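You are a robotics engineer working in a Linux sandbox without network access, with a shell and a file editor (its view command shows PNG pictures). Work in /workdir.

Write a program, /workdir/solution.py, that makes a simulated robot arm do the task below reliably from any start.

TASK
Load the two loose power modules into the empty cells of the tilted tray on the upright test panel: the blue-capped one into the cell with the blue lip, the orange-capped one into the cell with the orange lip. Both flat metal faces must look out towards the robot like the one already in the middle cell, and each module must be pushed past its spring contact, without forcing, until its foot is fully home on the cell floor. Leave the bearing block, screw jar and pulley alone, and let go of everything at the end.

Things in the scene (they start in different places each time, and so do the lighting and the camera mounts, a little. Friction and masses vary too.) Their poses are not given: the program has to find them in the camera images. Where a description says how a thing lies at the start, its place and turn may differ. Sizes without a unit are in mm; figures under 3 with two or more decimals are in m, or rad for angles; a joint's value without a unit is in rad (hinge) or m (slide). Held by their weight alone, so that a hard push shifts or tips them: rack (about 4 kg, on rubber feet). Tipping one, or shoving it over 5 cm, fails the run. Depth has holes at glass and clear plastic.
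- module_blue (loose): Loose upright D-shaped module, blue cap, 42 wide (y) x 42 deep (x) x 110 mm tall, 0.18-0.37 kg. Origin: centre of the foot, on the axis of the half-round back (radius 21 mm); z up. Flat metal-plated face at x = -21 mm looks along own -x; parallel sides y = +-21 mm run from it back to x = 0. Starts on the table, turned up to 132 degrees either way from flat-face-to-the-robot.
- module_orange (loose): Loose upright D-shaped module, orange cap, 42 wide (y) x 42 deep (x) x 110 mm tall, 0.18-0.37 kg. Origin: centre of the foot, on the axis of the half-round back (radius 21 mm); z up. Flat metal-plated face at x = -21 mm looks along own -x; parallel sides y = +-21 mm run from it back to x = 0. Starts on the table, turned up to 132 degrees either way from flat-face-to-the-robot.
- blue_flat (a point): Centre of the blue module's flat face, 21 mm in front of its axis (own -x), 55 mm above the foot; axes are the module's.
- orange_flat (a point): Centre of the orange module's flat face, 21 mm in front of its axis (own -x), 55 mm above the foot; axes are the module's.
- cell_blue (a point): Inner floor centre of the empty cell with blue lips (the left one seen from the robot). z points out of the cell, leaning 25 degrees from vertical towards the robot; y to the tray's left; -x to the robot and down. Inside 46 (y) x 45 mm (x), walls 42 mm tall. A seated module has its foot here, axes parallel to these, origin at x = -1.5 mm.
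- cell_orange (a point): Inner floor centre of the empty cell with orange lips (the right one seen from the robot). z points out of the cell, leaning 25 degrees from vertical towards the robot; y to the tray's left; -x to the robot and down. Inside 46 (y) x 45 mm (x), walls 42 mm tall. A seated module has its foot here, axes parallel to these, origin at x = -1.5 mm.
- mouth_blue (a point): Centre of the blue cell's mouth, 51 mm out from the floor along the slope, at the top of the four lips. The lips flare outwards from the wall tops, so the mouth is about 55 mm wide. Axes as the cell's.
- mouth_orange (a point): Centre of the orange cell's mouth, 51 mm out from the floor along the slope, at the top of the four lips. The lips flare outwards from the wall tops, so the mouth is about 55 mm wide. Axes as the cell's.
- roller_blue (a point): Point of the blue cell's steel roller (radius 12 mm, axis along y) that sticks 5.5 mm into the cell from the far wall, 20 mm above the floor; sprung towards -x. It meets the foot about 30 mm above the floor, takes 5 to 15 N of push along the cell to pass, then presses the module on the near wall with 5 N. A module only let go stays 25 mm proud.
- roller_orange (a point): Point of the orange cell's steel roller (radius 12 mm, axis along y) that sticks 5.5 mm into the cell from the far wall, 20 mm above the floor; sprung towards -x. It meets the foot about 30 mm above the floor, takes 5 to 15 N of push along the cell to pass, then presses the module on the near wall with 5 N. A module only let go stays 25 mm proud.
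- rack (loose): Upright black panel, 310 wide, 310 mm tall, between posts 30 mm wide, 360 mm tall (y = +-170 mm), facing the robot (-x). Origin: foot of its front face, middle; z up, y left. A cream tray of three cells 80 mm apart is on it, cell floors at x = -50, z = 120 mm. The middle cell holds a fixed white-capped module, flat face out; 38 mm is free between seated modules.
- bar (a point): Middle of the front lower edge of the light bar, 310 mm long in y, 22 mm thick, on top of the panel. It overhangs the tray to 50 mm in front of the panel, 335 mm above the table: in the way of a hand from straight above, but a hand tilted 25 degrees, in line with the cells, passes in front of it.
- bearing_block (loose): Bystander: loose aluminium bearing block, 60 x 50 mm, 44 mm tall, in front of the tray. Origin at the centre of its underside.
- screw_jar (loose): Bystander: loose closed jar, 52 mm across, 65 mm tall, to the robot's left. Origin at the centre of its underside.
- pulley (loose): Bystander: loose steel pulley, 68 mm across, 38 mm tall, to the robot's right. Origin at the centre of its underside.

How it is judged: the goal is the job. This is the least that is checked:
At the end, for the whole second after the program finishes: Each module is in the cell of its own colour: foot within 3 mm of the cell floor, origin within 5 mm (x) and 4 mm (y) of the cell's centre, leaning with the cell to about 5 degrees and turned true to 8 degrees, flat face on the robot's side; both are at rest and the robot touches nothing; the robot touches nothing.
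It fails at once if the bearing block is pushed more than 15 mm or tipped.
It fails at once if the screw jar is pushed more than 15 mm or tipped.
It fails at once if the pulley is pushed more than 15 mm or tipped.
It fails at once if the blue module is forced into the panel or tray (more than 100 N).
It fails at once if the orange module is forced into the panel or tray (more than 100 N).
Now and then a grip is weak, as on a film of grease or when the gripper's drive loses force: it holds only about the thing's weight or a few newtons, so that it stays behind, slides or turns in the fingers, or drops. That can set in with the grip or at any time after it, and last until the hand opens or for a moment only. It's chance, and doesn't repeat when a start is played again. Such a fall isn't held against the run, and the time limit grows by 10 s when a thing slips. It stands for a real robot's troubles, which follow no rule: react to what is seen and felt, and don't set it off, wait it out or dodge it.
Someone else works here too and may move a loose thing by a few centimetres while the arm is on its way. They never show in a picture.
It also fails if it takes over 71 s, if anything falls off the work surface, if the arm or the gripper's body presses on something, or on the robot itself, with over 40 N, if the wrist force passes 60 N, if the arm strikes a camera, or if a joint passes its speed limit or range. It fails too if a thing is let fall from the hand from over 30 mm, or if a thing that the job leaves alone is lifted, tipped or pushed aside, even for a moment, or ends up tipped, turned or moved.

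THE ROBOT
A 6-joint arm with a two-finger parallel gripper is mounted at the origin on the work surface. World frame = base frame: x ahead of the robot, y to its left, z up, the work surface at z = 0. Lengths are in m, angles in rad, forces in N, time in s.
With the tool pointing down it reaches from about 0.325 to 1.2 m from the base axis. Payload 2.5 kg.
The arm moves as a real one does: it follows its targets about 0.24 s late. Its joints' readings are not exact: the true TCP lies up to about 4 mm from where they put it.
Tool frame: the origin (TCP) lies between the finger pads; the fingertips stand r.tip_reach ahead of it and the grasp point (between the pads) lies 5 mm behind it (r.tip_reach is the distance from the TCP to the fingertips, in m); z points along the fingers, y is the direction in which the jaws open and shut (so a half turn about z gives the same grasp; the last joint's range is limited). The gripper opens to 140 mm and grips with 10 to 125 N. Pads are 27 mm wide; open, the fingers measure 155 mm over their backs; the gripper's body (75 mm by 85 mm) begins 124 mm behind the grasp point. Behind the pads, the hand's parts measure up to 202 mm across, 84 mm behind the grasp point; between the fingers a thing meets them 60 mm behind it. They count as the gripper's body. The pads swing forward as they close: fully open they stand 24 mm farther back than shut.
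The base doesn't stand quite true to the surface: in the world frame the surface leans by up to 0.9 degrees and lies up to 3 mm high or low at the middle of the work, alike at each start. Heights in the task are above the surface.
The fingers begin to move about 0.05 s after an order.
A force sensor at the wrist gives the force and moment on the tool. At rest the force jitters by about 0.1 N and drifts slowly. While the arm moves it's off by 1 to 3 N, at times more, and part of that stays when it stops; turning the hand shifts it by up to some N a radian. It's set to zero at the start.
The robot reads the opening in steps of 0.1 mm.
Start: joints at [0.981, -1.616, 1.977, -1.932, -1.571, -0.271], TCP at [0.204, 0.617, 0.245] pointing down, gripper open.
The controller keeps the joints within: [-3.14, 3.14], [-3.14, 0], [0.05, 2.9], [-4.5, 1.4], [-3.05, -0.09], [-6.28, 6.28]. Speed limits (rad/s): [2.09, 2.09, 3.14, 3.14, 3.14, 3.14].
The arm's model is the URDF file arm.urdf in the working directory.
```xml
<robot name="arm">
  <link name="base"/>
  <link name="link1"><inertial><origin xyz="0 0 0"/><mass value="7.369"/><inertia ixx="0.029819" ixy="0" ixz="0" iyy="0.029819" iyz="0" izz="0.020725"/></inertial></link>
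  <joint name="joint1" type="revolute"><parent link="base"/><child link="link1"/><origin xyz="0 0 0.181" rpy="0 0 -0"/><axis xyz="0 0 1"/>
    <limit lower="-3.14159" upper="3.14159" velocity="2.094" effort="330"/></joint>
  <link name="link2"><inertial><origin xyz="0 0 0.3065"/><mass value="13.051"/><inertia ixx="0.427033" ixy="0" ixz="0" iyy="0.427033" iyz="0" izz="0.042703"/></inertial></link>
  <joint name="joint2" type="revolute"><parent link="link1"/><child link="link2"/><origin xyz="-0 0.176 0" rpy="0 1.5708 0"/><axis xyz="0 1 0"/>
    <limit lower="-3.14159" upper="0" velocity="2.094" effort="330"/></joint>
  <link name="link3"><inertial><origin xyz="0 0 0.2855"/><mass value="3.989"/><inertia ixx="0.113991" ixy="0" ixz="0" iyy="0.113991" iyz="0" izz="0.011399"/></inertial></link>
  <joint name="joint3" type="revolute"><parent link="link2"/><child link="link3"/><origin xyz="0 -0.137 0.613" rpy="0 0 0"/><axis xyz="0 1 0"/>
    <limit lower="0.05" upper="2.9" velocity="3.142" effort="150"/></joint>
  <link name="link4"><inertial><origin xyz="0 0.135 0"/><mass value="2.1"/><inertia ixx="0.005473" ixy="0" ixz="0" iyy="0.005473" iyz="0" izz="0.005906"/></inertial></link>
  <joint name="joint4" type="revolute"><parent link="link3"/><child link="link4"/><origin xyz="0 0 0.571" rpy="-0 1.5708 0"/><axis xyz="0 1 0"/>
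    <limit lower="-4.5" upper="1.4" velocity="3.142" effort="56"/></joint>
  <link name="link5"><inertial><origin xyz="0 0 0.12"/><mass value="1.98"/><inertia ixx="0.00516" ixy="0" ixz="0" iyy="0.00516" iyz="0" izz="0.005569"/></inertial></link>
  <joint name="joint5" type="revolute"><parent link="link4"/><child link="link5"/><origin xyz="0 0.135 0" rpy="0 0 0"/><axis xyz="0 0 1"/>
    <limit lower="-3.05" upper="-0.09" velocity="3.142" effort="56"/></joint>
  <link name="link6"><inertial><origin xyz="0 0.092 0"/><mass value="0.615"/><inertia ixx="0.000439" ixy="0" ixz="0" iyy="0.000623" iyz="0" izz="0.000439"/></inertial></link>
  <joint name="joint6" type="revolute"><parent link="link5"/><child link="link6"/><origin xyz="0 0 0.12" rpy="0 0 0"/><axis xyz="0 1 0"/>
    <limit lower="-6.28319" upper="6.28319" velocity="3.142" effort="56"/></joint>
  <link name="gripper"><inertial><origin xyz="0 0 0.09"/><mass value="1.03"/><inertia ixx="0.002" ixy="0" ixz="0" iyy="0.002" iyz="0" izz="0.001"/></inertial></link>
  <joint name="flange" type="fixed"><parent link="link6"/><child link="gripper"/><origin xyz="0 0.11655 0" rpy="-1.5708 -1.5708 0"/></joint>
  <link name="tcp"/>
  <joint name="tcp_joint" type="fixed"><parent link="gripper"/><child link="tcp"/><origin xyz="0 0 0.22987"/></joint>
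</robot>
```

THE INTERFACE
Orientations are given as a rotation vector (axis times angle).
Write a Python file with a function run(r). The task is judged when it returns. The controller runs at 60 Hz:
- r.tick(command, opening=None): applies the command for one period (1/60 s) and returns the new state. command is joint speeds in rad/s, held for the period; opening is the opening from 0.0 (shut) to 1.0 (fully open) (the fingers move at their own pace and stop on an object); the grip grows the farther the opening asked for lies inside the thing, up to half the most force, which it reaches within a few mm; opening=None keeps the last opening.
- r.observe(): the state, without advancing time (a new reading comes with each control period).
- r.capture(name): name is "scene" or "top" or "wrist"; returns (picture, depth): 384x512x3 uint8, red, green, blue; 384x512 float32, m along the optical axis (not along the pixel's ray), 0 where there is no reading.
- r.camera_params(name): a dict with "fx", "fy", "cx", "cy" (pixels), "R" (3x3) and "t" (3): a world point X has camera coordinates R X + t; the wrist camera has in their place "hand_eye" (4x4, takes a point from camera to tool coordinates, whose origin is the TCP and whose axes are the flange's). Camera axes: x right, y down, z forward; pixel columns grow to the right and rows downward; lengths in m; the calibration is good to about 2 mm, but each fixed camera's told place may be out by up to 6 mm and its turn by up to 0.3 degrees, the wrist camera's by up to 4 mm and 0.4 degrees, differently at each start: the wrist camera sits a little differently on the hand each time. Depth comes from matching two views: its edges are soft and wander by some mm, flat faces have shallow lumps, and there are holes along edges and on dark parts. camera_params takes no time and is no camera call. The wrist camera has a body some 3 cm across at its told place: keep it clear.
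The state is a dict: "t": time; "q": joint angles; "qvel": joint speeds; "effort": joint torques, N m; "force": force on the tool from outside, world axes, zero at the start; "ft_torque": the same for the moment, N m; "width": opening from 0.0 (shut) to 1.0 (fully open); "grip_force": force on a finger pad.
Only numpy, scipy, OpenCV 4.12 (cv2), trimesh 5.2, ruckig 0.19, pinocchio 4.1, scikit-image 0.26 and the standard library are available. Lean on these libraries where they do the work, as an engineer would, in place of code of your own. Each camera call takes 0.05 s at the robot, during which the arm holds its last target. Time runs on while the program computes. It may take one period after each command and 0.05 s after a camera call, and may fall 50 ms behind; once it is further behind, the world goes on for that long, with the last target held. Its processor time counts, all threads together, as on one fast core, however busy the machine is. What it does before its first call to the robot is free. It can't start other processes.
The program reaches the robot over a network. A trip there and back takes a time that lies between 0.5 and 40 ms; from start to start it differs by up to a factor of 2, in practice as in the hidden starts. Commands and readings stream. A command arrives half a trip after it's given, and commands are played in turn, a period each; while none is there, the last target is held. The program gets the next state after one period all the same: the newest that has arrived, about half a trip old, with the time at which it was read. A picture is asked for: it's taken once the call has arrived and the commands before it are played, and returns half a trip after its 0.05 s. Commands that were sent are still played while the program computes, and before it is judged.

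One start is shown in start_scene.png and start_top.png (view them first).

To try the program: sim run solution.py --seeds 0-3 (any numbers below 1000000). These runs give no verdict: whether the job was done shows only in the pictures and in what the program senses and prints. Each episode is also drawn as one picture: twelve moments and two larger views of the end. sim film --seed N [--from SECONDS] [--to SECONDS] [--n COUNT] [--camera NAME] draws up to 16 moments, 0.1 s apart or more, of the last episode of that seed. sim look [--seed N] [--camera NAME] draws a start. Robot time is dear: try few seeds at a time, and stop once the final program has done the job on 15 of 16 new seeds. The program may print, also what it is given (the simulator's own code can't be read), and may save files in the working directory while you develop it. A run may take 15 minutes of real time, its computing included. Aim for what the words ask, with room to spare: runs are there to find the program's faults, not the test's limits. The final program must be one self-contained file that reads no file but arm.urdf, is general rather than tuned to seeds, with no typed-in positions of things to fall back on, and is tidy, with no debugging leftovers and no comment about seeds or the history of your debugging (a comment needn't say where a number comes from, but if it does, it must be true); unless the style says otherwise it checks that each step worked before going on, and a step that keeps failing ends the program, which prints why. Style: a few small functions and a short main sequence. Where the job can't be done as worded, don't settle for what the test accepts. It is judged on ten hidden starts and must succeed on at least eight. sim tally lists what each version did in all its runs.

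View /workdir/start_scene.png

View /workdir/start_top.png

```bash
cd /workdir; ls -la; sim --help; sim run --help; sim look --help; nproc; python3 -V
```

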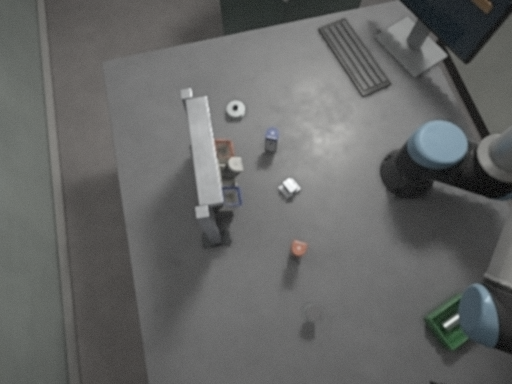

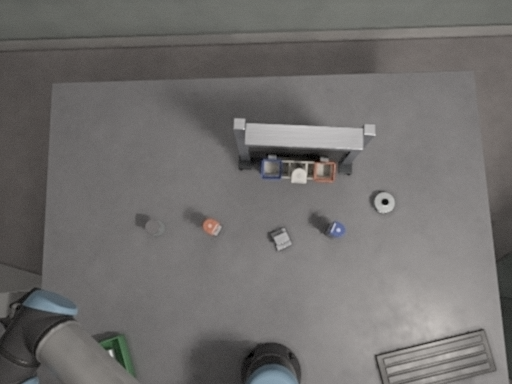

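```text
total 488
drwxr-xr-x  3 agent agent   4096 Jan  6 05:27 .
drwxr-xr-x 23 root  root    4096 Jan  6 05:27 ..
-rw-r--r--  1 agent agent   2862 Jan  1  1970 arm.urdf
drwxr-xr-x  2 agent agent   4096 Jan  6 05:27 pics
-rw-r--r--  1 agent agent 246956 Jan  1  1970 start_scene.png
-rw-r--r--  1 agent agent 230816 Jan  1  1970 start_top.png
usage: sim [-h] {run,look,film,tally} ...

positional arguments:
  {run,look,film,tally}

options:
  -h, --help            show this help message and exit
usage: sim run [-h] [--seeds SEEDS] [--film] program

positional arguments:
  program

options:
  -h, --help     show this help message and exit
  --seeds SEEDS
  --film
usage: sim look [-h] [--seed SEED] [--camera CAMERA]

options:
  -h, --help       show this help message and exit
  --seed SEED
  --camera CAMERA
4
Python 3.13.15
```

```bash
cd /workdir; mkdir -p data dev; cat > dev/grab.py <<'E'
import numpy as np, pickle, time, os
def run(r):
    out={}
    print([a for a in dir(r) if not a.startswith('_')], r.tip_reach)
    print(r.observe())
    for n in ['scene','top','wrist']:
        out[n]=(r.capture(n), r.camera_params(n), r.observe())
        out[n+'2']=r.capture(n)
        print(n, r.camera_params(n))
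    k=len(os.listdir('data'))
    pickle.dump(out,open(f'data/g{k}.pkl','wb'))
E
sim run dev/grab.py --seeds 0-3; ls data pics; cat arm.urdf | head -5
```

```text
seed 0: ran (1.73 s)
  peaks (forces smoothed over 0.04 s; joint_speed as a share of its limit): {'wrist_N': 0.03, 'joint_speed': 0.0}
  printed:
    ['IKError', 'camera_params', 'capture', 'observe', 'tick', 'tip_reach'] 0.014
    {'t': 0.0, 'q': array([ 0.98099339, -1.61630343,  1.97741268, -1.93189765, -1.57079999,
           -0.27101727]), 'qvel': array([ 5.66396819e-04, -6.26614654e-04, -2.29109600e-03, -1.84009992e-04,
           -2.36594149e-03,  2.20196413e-05]), 'effort': array([-3.30310593e-01, -4.01250932e+01, -4.46763685e+01, -4.26768483e+00,
           -1.91247122e-02,  3.69743794e-03]), 'force': array([0., 0., 0.]), 'ft_torque': array([-3.30051701e-05, -4.64393288e-04,  2.80916329e-04]), 'grip_force': 0.0, 'width': 1.0003499999999999}
    scene {'fx': 371.96605234109046, 'fy': 371.96605234109046, 'cx': 257.07091689435975, 'cy': 187.92281983186808, 'R': array([[-0.97497476,  0.22194236,  0.01287625],
           [ 0.20773222,  0.93012133, -0.30285581],
           [-0.07919301, -0.29260196, -0.9529494 ]]), 't': array([ 0.51856044, -0.05866685,  1.3576074 ])}
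    top {'fx': 428.4382499139233, 'fy': 428.4382499139233, 'cx': 261.9212123490909, 'cy': 192.01867973950414, 'R': array([[-7.30226234e-03, -9.99973328e-01, -1.41324510e-04],
           [-9.86905420e-01,  7.22960785e-03, -1.61137904e-01],
           [ 1.61134628e-01, -1.03719733e-03, -9.86931890e-01]]), 't': array([-0.00414542,  0.57877721,  1.33554814])}
    wrist {'fx': 416.5614990634237, 'fy': 416.5614990634237, 'cx': 253.9841973552369, 'cy': 192.31142526189745, 'hand_eye': array([[ 1.13633186e-04, -9.76637690e-01, -2.14892553e-01,
             7.32906063e-02],
           [ 9.99999978e-01,  7.25840780e-05,  1.98912605e-04,
             1.75680173e-02],
           [-1.78667769e-04, -2.14892571e-01,  9.76637677e-01,
            -2.09515598e-01],
           [ 0.00000000e+00,  0.00000000e+00,  0.00000000e+00,
             1.00000000e+00]])}
seed 1: ran (1.71 s)
  peaks (forces smoothed over 0.04 s; joint_speed as a share of its limit): {'wrist_N': 0.03, 'joint_speed': 0.0}
  printed:
    ['IKError', 'camera_params', 'capture', 'observe', 'tick', 'tip_reach'] 0.014
    {'t': 0.0, 'q': array([ 0.98100141, -1.61629608,  1.97740148, -1.93190564, -1.57079772,
           -0.27099604]), 'qvel': array([-0.00062501,  0.00021324, -0.00203699,  0.00046133,  0.00094936,
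            0.0015253 ]), 'effort': array([-3.28255459e-01, -4.01375206e+01, -4.46716779e+01, -4.26627742e+00,
           -8.65220369e-03,  8.73195561e-03]), 'force': array([0., 0., 0.]), 'ft_torque': array([0.00538258, 0.00358818, 0.00202822]), 'grip_force': 0.0, 'width': 1.0003499999999999}
    scene {'fx': 371.96605234109046, 'fy': 371.96605234109046, 'cx': 257.07091689435975, 'cy': 187.92281983186808, 'R': array([[-0.96700389,  0.25462341,  0.00839005],
           [ 0.24168748,  0.92729514, -0.28585117],
           [-0.08056445, -0.27439142, -0.9582373 ]]), 't': array([ 0.5164802 , -0.09233332,  1.31656799])}
    top {'fx': 428.4382499139233, 'fy': 428.4382499139233, 'cx': 261.9212123490909, 'cy': 192.01867973950414, 'R': array([[-0.01991862, -0.99978261, -0.00616315],
           [-0.98541956,  0.02067353, -0.16888133],
           [ 0.16897203,  0.00270941, -0.98561712]]), 't': array([0.01916466, 0.57551856, 1.35472255])}
    wrist {'fx': 416.5614990634237, 'fy': 416.5614990634237, 'cx': 253.9841973552369, 'cy': 192.31142526189745, 'hand_eye': array([[ 1.13633186e-04, -9.76637690e-01, -2.14892553e-01,
             7.32906576e-02],
           [ 9.99999978e-01,  7.25840780e-05,  1.98912605e-04,
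             1.75664030e-02],
           [-1.78667769e-04, -2.14892571e-01,  9.76637677e-01,
            -2.09519010e-01],
           [ 0.00000000e+00,  0.00000000e+00,  0.00000000e+00,
             1.00000000e+00]])}
seed 2: ran (1.75 s)
  peaks (forces smoothed over 0.04 s; joint_speed as a share of its limit): {'wrist_N': 0.03, 'joint_speed': 0.0}
  printed:
    ['IKError', 'camera_params', 'capture', 'observe', 'tick', 'tip_reach'] 0.014
    {'t': 0.0, 'q': array([ 0.98101222, -1.6162958 ,  1.97740665, -1.9318984 , -1.57080645,
           -0.27098959]), 'qvel': array([-0.00083985, -0.00086243,  0.00052983,  0.00115465,  0.00011455,
           -0.00124481]), 'effort': array([-3.30276548e-01, -4.01458744e+01, -4.46767388e+01, -4.26787376e+00,
           -1.82647787e-02, -6.92003964e-03]), 'force': array([0., 0., 0.]), 'ft_torque': array([-8.26287448e-05,  7.81971608e-04,  5.89679669e-04]), 'grip_force': 0.0, 'width': 1.0003499999999999}
    scene {'fx': 371.96605234109046, 'fy': 371.96605234109046, 'cx': 257.07091689435975, 'cy': 187.92281983186808, 'R': array([[-0.96614124,  0.25800719, -0.0018424 ],
           [ 0.24498412,  0.91508737, -0.32030904],
           [-0.08095608, -0.30991513, -0.94731131]]), 't': array([ 0.53651756, -0.06970376,  1.3472626 ])}
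    top {'fx': 428.4382499139233, 'fy': 428.4382499139233, 'cx': 261.9212123490909, 'cy': 192.01867973950414, 'R': array([[ 0.01458191, -0.99960496,  0.02402671],
           [-0.98618038, -0.0183438 , -0.16465649],
           [ 0.16503219, -0.02129366, -0.98605829]]), 't': array([-0.01912035,  0.58234736,  1.36043295])}
    wrist {'fx': 416.5614990634237, 'fy': 416.5614990634237, 'cx': 253.9841973552369, 'cy': 192.31142526189745, 'hand_eye': array([[ 1.13633186e-04, -9.76637690e-01, -2.14892553e-01,
             7.32865279e-02],
           [ 9.99999978e-01,  7.25840780e-05,  1.98912605e-04,
             1.75567971e-02],
           [-1.78667769e-04, -2.14892571e-01,  9.76637677e-01,
            -2.09519097e-01],
           [ 0.00000000e+00,  0.00000000e+00,  0.00000000e+00,
             1.00000000e+00]])}
seed 3: ran (1.7 s)
  peaks (forces smoothed over 0.04 s; joint_speed as a share of its limit): {'wrist_N': 0.03, 'joint_speed': 0.0}
  printed:
    ['IKError', 'camera_params', 'capture', 'observe', 'tick', 'tip_reach'] 0.014
    {'t': 0.0, 'q': array([ 0.98100443, -1.61629724,  1.97739863, -1.93189931, -1.57078691,
           -0.27100026]), 'qvel': array([-0.00112358,  0.00077035, -0.00037723,  0.0014976 , -0.00126974,
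           -0.00084022]), 'effort': array([-3.38208531e-01, -4.01599097e+01, -4.46788739e+01, -4.25724143e+00,
           -1.37926560e-02, -1.45245721e-03]), 'force': array([0., 0., 0.]), 'ft_torque': array([-0.00423741,  0.00066369,  0.00323028]), 'grip_force': 0.0, 'width': 1.0003499999999999}
    scene {'fx': 371.96605234109046, 'fy': 371.96605234109046, 'cx': 257.07091689435975, 'cy': 187.92281983186808, 'R': array([[-0.96745745,  0.25301412,  0.00315113],
           [ 0.23974834,  0.92057273, -0.30832871],
           [-0.08091236, -0.29753943, -0.95127466]]), 't': array([ 0.5359719, -0.0684579,  1.3445001])}
    top {'fx': 428.4382499139233, 'fy': 428.4382499139233, 'cx': 261.9212123490909, 'cy': 192.01867973950414, 'R': array([[ 0.0231504 , -0.99970094, -0.0078798 ],
           [-0.99034485, -0.02185473, -0.13689213],
           [ 0.13667898,  0.01097283, -0.99055462]]), 't': array([0.00666751, 0.55660857, 1.37535111])}
    wrist {'fx': 416.5614990634237, 'fy': 416.5614990634237, 'cx': 253.9841973552369, 'cy': 192.31142526189745, 'hand_eye': array([[ 1.13633186e-04, -9.76637690e-01, -2.14892553e-01,
             7.32895605e-02],
           [ 9.99999978e-01,  7.25840780e-05,  1.98912605e-04,
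             1.75642829e-02],
           [-1.78667769e-04, -2.14892571e-01,  9.76637677e-01,
            -2.09518146e-01],
           [ 0.00000000e+00,  0.00000000e+00,  0.00000000e+00,
             1.00000000e+00]])}
4 run
data:
g0.pkl
g1.pkl
g2.pkl
g3.pkl

pics:
<robot name="arm">
  <link name="base"/>
  <link name="link1"><inertial><origin xyz="0 0 0"/><mass value="7.369"/><inertia ixx="0.029819" ixy="0" ixz="0" iyy="0.029819" iyz="0" izz="0.020725"/></inertial></link>
  <joint name="joint1" type="revolute"><parent link="base"/><child link="link1"/><origin xyz="0 0 0.181" rpy="0 0 -0"/><axis xyz="0 0 1"/>
    <limit lower="-3.14159" upper="3.14159" velocity="2.094" effort="330"/></joint>
```

```bash
cd /workdir; ls pics; cat > dev/v1.py <<'E'
import pickle,numpy as np,cv2
rows=[];rows2=[]
for k in range(4):
    d=pickle.load(open(f'data/g{k}.pkl','rb'))
    (im,dp),p,_=d['top']
    v,u=np.mgrid[:384,:512]
    P=np.stack([(u-p['cx'])/p['fx']*dp,(v-p['cy'])/p['fy']*dp,dp],-1)
    W=(P-p['t'])@p['R']
    z=np.clip((W[...,2]+.02)/.22,0,1)
    c=cv2.applyColorMap((z*255).astype(np.uint8),cv2.COLORMAP_TURBO);c[dp==0]=0
    s=np.s_[90:290,110:430]
    rows.append(np.hstack([cv2.resize(im[s][...,::-1],None,fx=2.5,fy=2.5,interpolation=cv2.INTER_CUBIC),cv2.resize(c[s],None,fx=2.5,fy=2.5,interpolation=0)]))
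    print(-p['R'].T@p['t'], -d['scene'][1]['R'].T@d['scene'][1]['t'])
    rows2.append(np.hstack([d['scene'][0][0],d['wrist'][0][0]])[...,::-1])
cv2.imwrite('dev/a.png',np.vstack(rows));cv2.imwrite('dev/b.png',np.vstack(rows2))
E
python3 dev/v1.py; python3 -c "import matplotlib"
```

View /workdir/dev/a.png

View /workdir/dev/b.png

```text
[0.36309848 0.00373856 1.43860826] [0.64372935 0.32745381 1.25619243]
[0.33859876 0.003592   1.4325502 ] [0.62782275 0.31536726 1.23085767]
[0.35006312 0.02053827 1.43781287] [0.64449715 0.3428967  1.25493884]
[ 0.35596504 -0.00694442  1.41135741] [0.62528335 0.33671535 1.26928644]
Traceback (most recent call last):
  File "<string>", line 1, in <module>
    import matplotlib
ModuleNotFoundError: No module named 'matplotlib'
```

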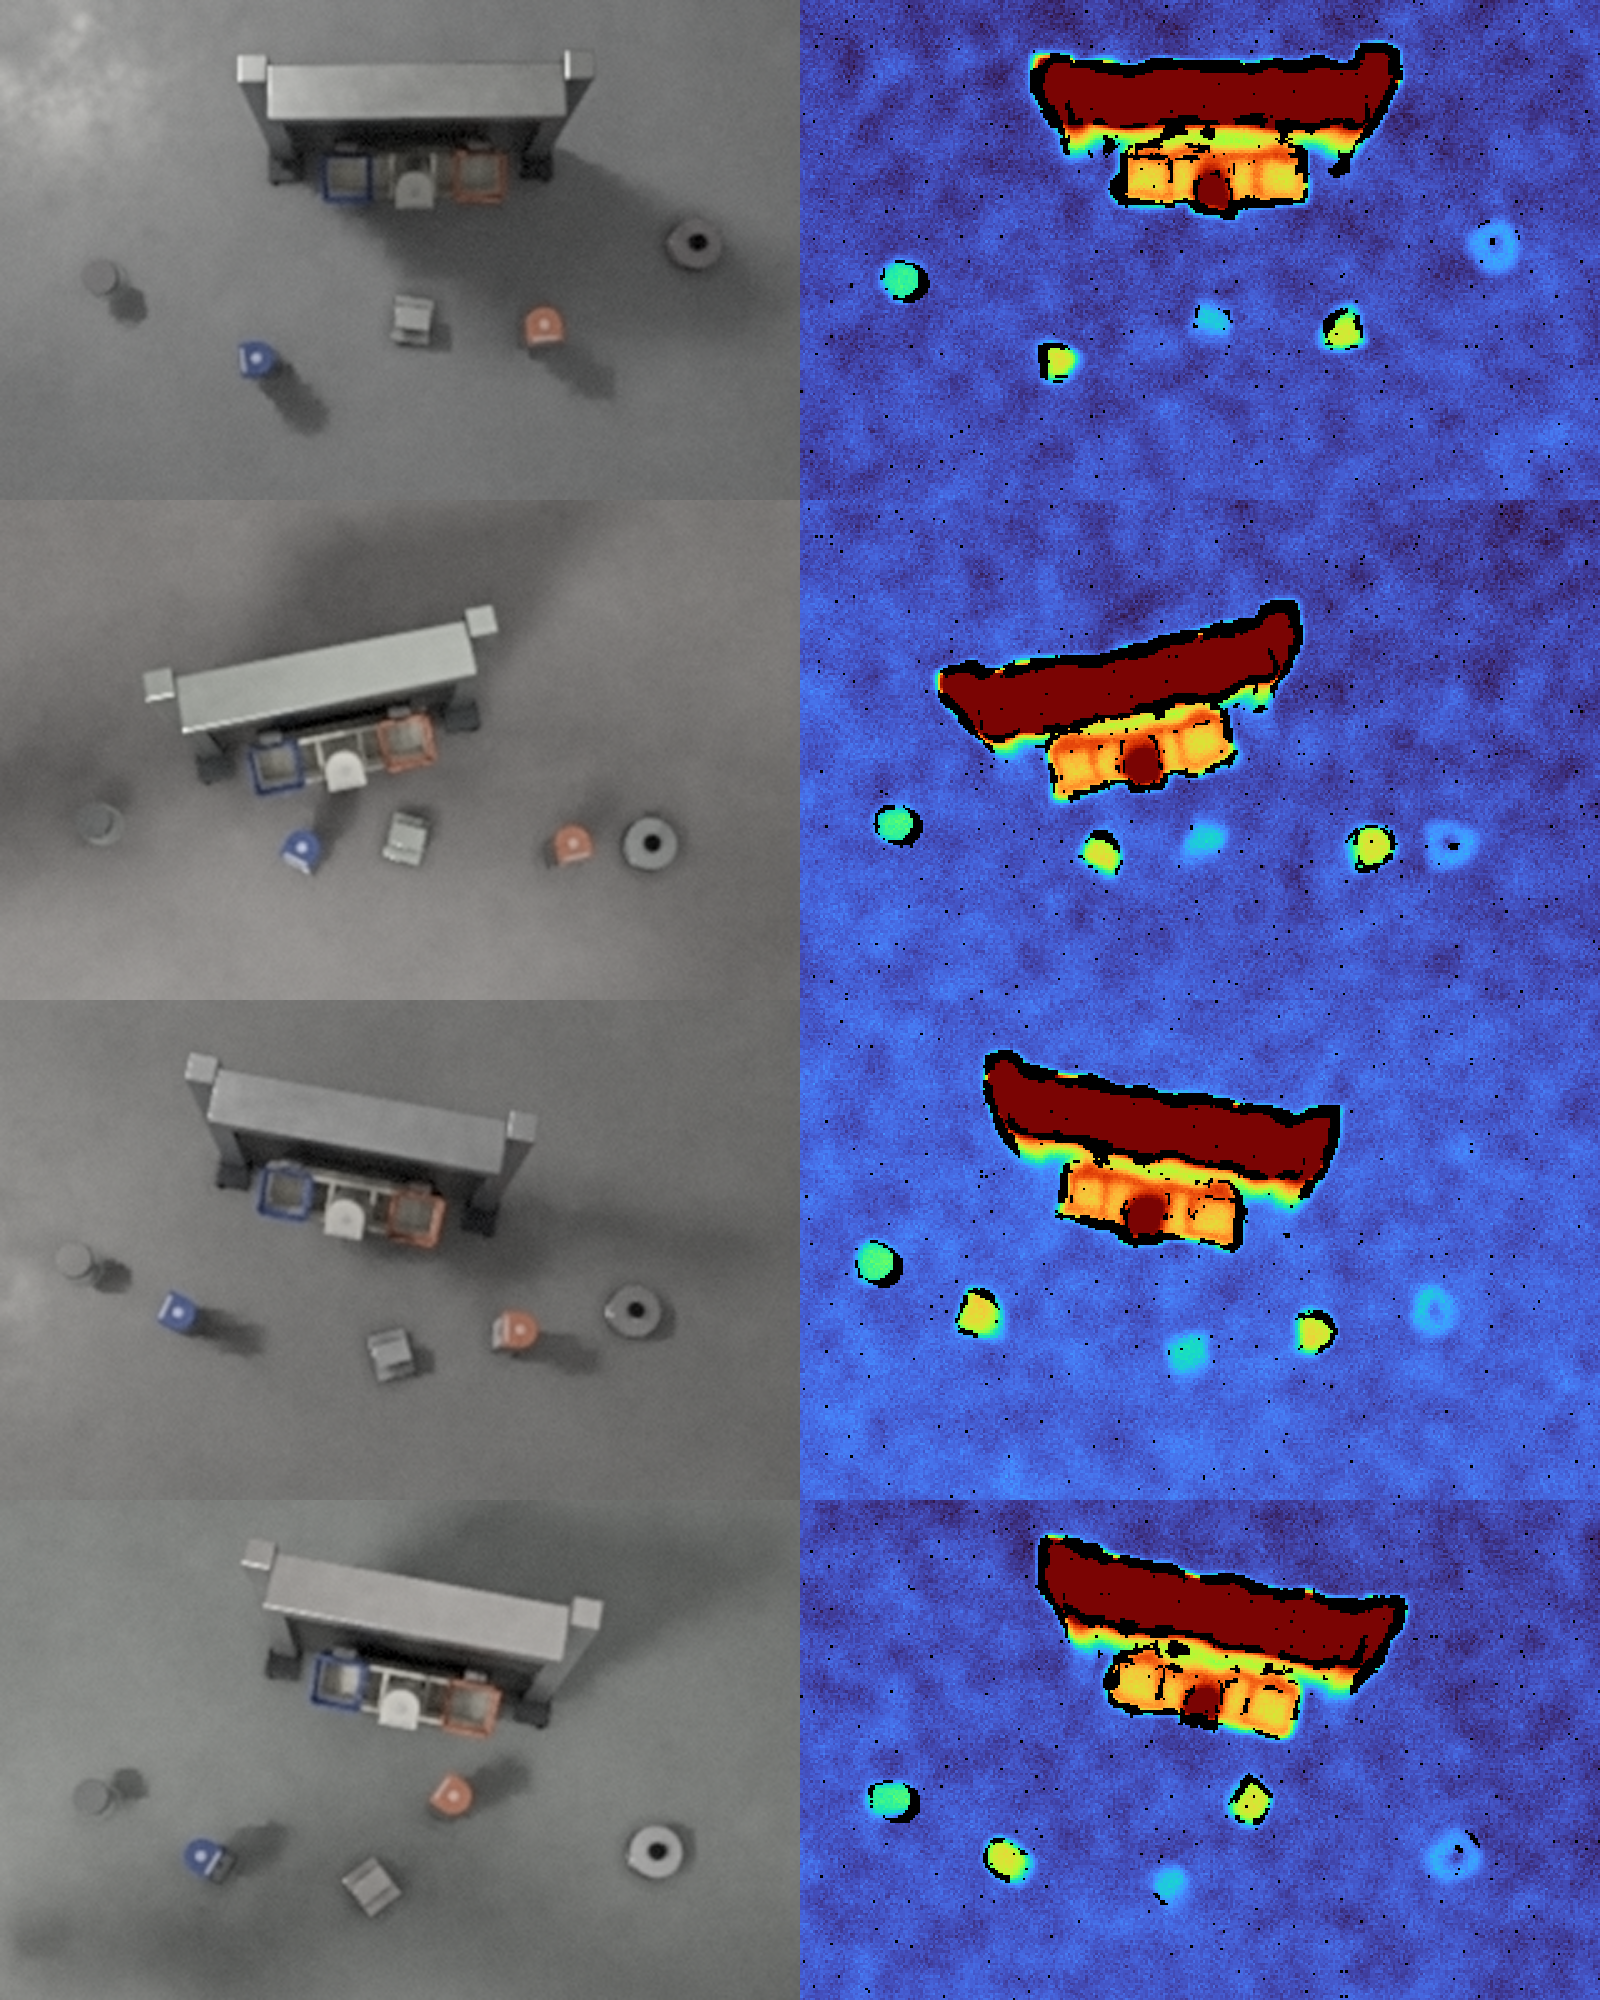

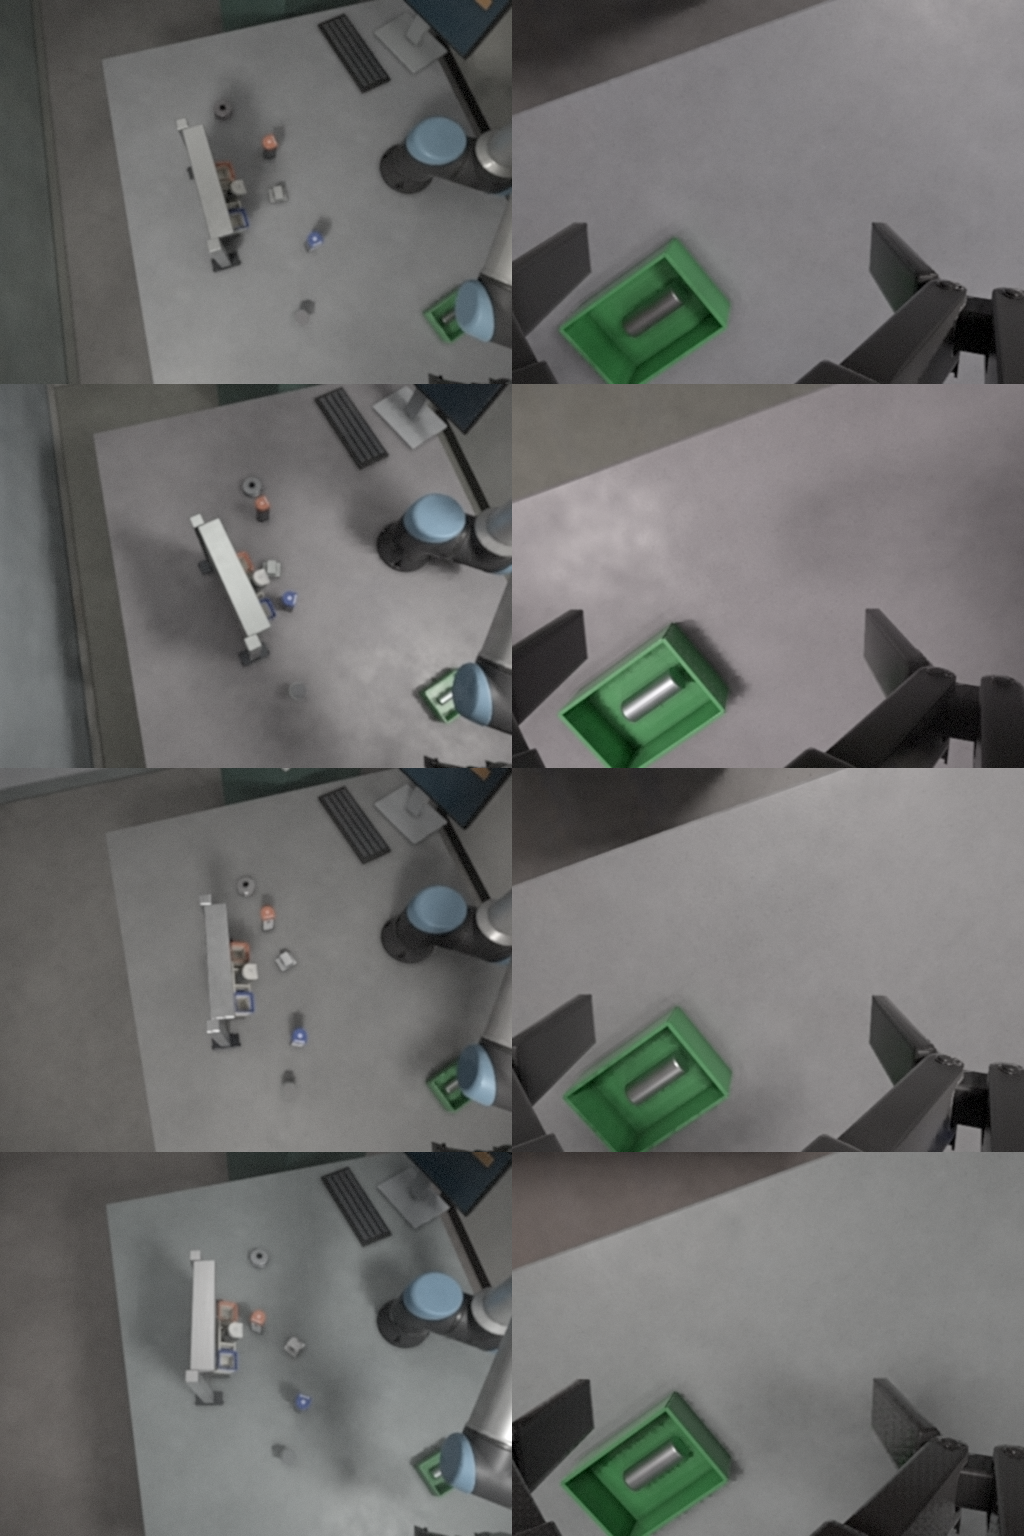

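```bash
cd /workdir; cat > dev/v2.py <<'E'
import pickle,numpy as np,cv2
np.set_printoptions(precision=3,suppress=True,linewidth=150)
for k in range(4):
    d=pickle.load(open(f'data/g{k}.pkl','rb'))
    (im,dp),p,_=d['top']
    v,u=np.mgrid[:384,:512]
    P=np.stack([(u-p['cx'])/p['fx']*dp,(v-p['cy'])/p['fy']*dp,dp],-1)
    W=(P-p['t'])@p['R']
    m=(dp>0)&(abs(W[...,2])<.02)&(W[...,0]>.25)&(W[...,0]<.95)&(abs(W[...,1])<.5)
    A=np.c_[W[m][:,:2]-[.6,0],np.ones(m.sum())];c=np.linalg.lstsq(A,W[m][:,2],rcond=None)[0]
    print(k,'plane',c*1000,np.std(A@c-W[m][:,2])*1000, 'repeat',np.std((dp-d['top2'][1])[m&(d['top2'][1]>0)])*1000)
    hsv=cv2.cvtColor(im,cv2.COLOR_RGB2HSV)
    for nm,mask in [('b',(abs(hsv[...,0].astype(int)-113)<15)&(hsv[...,1]>70)),('o',((hsv[...,0]<18)|(hsv[...,0]>175))&(hsv[...,1]>70))]:
        n,l,st,_=cv2.connectedComponentsWithStats(mask.astype(np.uint8))
        for i in range(1,n):
            mm=(l==i)&(dp>0)
            if mm.sum()>15: print('  ',nm,st[i,4],mm.sum(),np.median(W[mm],0),np.median(hsv[mm],0))
    m=(W[...,2]>.34)&(W[...,2]<.38)&(W[...,0]>.5)&(dp>0)&(abs(W[...,1])<.4)
    print('  bar',cv2.minAreaRect(W[m][:,:2].astype(np.float32)),np.median(W[m][:,2]))
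    (im,dp),p,_=d['wrist']
    print('  wrist depth',np.percentile(dp[dp>0],[0,1,5,50]),(dp==0).mean())
    if k==0: cv2.imwrite('dev/a.png',np.hstack([im[...,::-1],cv2.applyColorMap(np.clip(dp*500,0,255).astype(np.uint8),cv2.COLORMAP_TURBO)]))
import pinocchio as pin
m=pin.buildModelFromUrdf('arm.urdf');dd=m.createData()
pin.framesForwardKinematics(m,dd,np.array([0.981, -1.616, 1.977, -1.932, -1.571, -0.271]));print(dd.oMf[m.getFrameId('tcp')])
E
python3 dev/v2.py
```

View /workdir/dev/a.png

```text
0 plane [-7.423 -1.744 -2.902] 4.6884187147223315 repeat 5.372789
   b 47 26 [0.616 0.043 0.132] [113.  82.  65.]
   b 115 90 [0.409 0.164 0.098] [113.   91.5 115. ]
   b 19 19 [0.273 0.378 0.596] [101.  75.  69.]
   o 226 156 [ 0.637 -0.082  0.139] [ 9. 83. 80.]
   o 160 102 [ 0.467 -0.192  0.093] [  8.   89.5 143.5]
  bar ((0.6905978918075562, -0.01771049201488495), (0.07234407961368561, 0.3598441481590271), 3.128714084625244) 0.35531563765915297
  wrist depth [0.081 0.091 0.118 0.451] 0.0362396240234375
1 plane [-8.252  6.409 -0.203] 4.665011306843106 repeat 5.3066735
   b 23 17 [0.524 0.142 0.133] [113.  76.  75.]
   b 100 63 [0.451 0.105 0.1  ] [113.  88. 130.]
   b 16 16 [0.289 0.415 0.619] [101.  72.  92.]
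   o 267 203 [ 0.575 -0.008  0.132] [  9.  80. 117.]
   o 150 126 [ 0.452 -0.226  0.103] [  8.  92. 158.]
  bar ((0.6111340522766113, 0.06386789679527283), (0.06931251287460327, 0.3624318838119507), 9.148972511291504) 0.35626515732486197
  wrist depth [0.084 0.096 0.123 0.454] 0.0381927490234375
2 plane [-2.654  2.232  5.421] 4.296534089161148 repeat 5.166091
   b 44 32 [0.622 0.131 0.13 ] [113.   83.5  93. ]
   b 107 107 [0.494 0.237 0.111] [113.  86. 131.]
   b 92 91 [0.304 0.416 0.613] [102.  75.  70.]
   o 299 175 [ 0.616 -0.037  0.143] [ 9. 83. 90.]
   o 163 105 [ 0.478 -0.181  0.105] [  8.  93. 153.]
  bar ((0.6764517426490784, 0.02399258315563202), (0.35836532711982727, 0.07124577462673187), 80.60396575927734) 0.3608321500995867
  wrist depth [0.086 0.098 0.122 0.455] 0.034642537434895836
3 plane [-7.679  3.773 -0.905] 4.540778688399761 repeat 5.1799397
   b 35 27 [0.629 0.043 0.132] [113.  82.  93.]
   b 92 80 [0.453 0.213 0.1  ] [113.   90.5 121. ]
   b 46 46 [ 0.073 -0.019  0.248] [101.5  74.   81. ]
   o 274 231 [ 0.638 -0.109  0.134] [  9.  81. 112.]
   o 163 128 [ 0.514 -0.1    0.103] [  8.  90. 159.]
  bar ((0.6862673163414001, -0.0454702228307724), (0.36059868335723877, 0.06702563166618347), 78.29772186279297) 0.35568925622293635
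  wrist depth [0.084 0.098 0.125 0.452] 0.038035074869791664
  R =
    0.31342    0.949614 0.000281947
   0.949615    -0.31342 4.87255e-05
0.000134638 0.000252469          -1
  p = 0.203946 0.617447 0.245293
```

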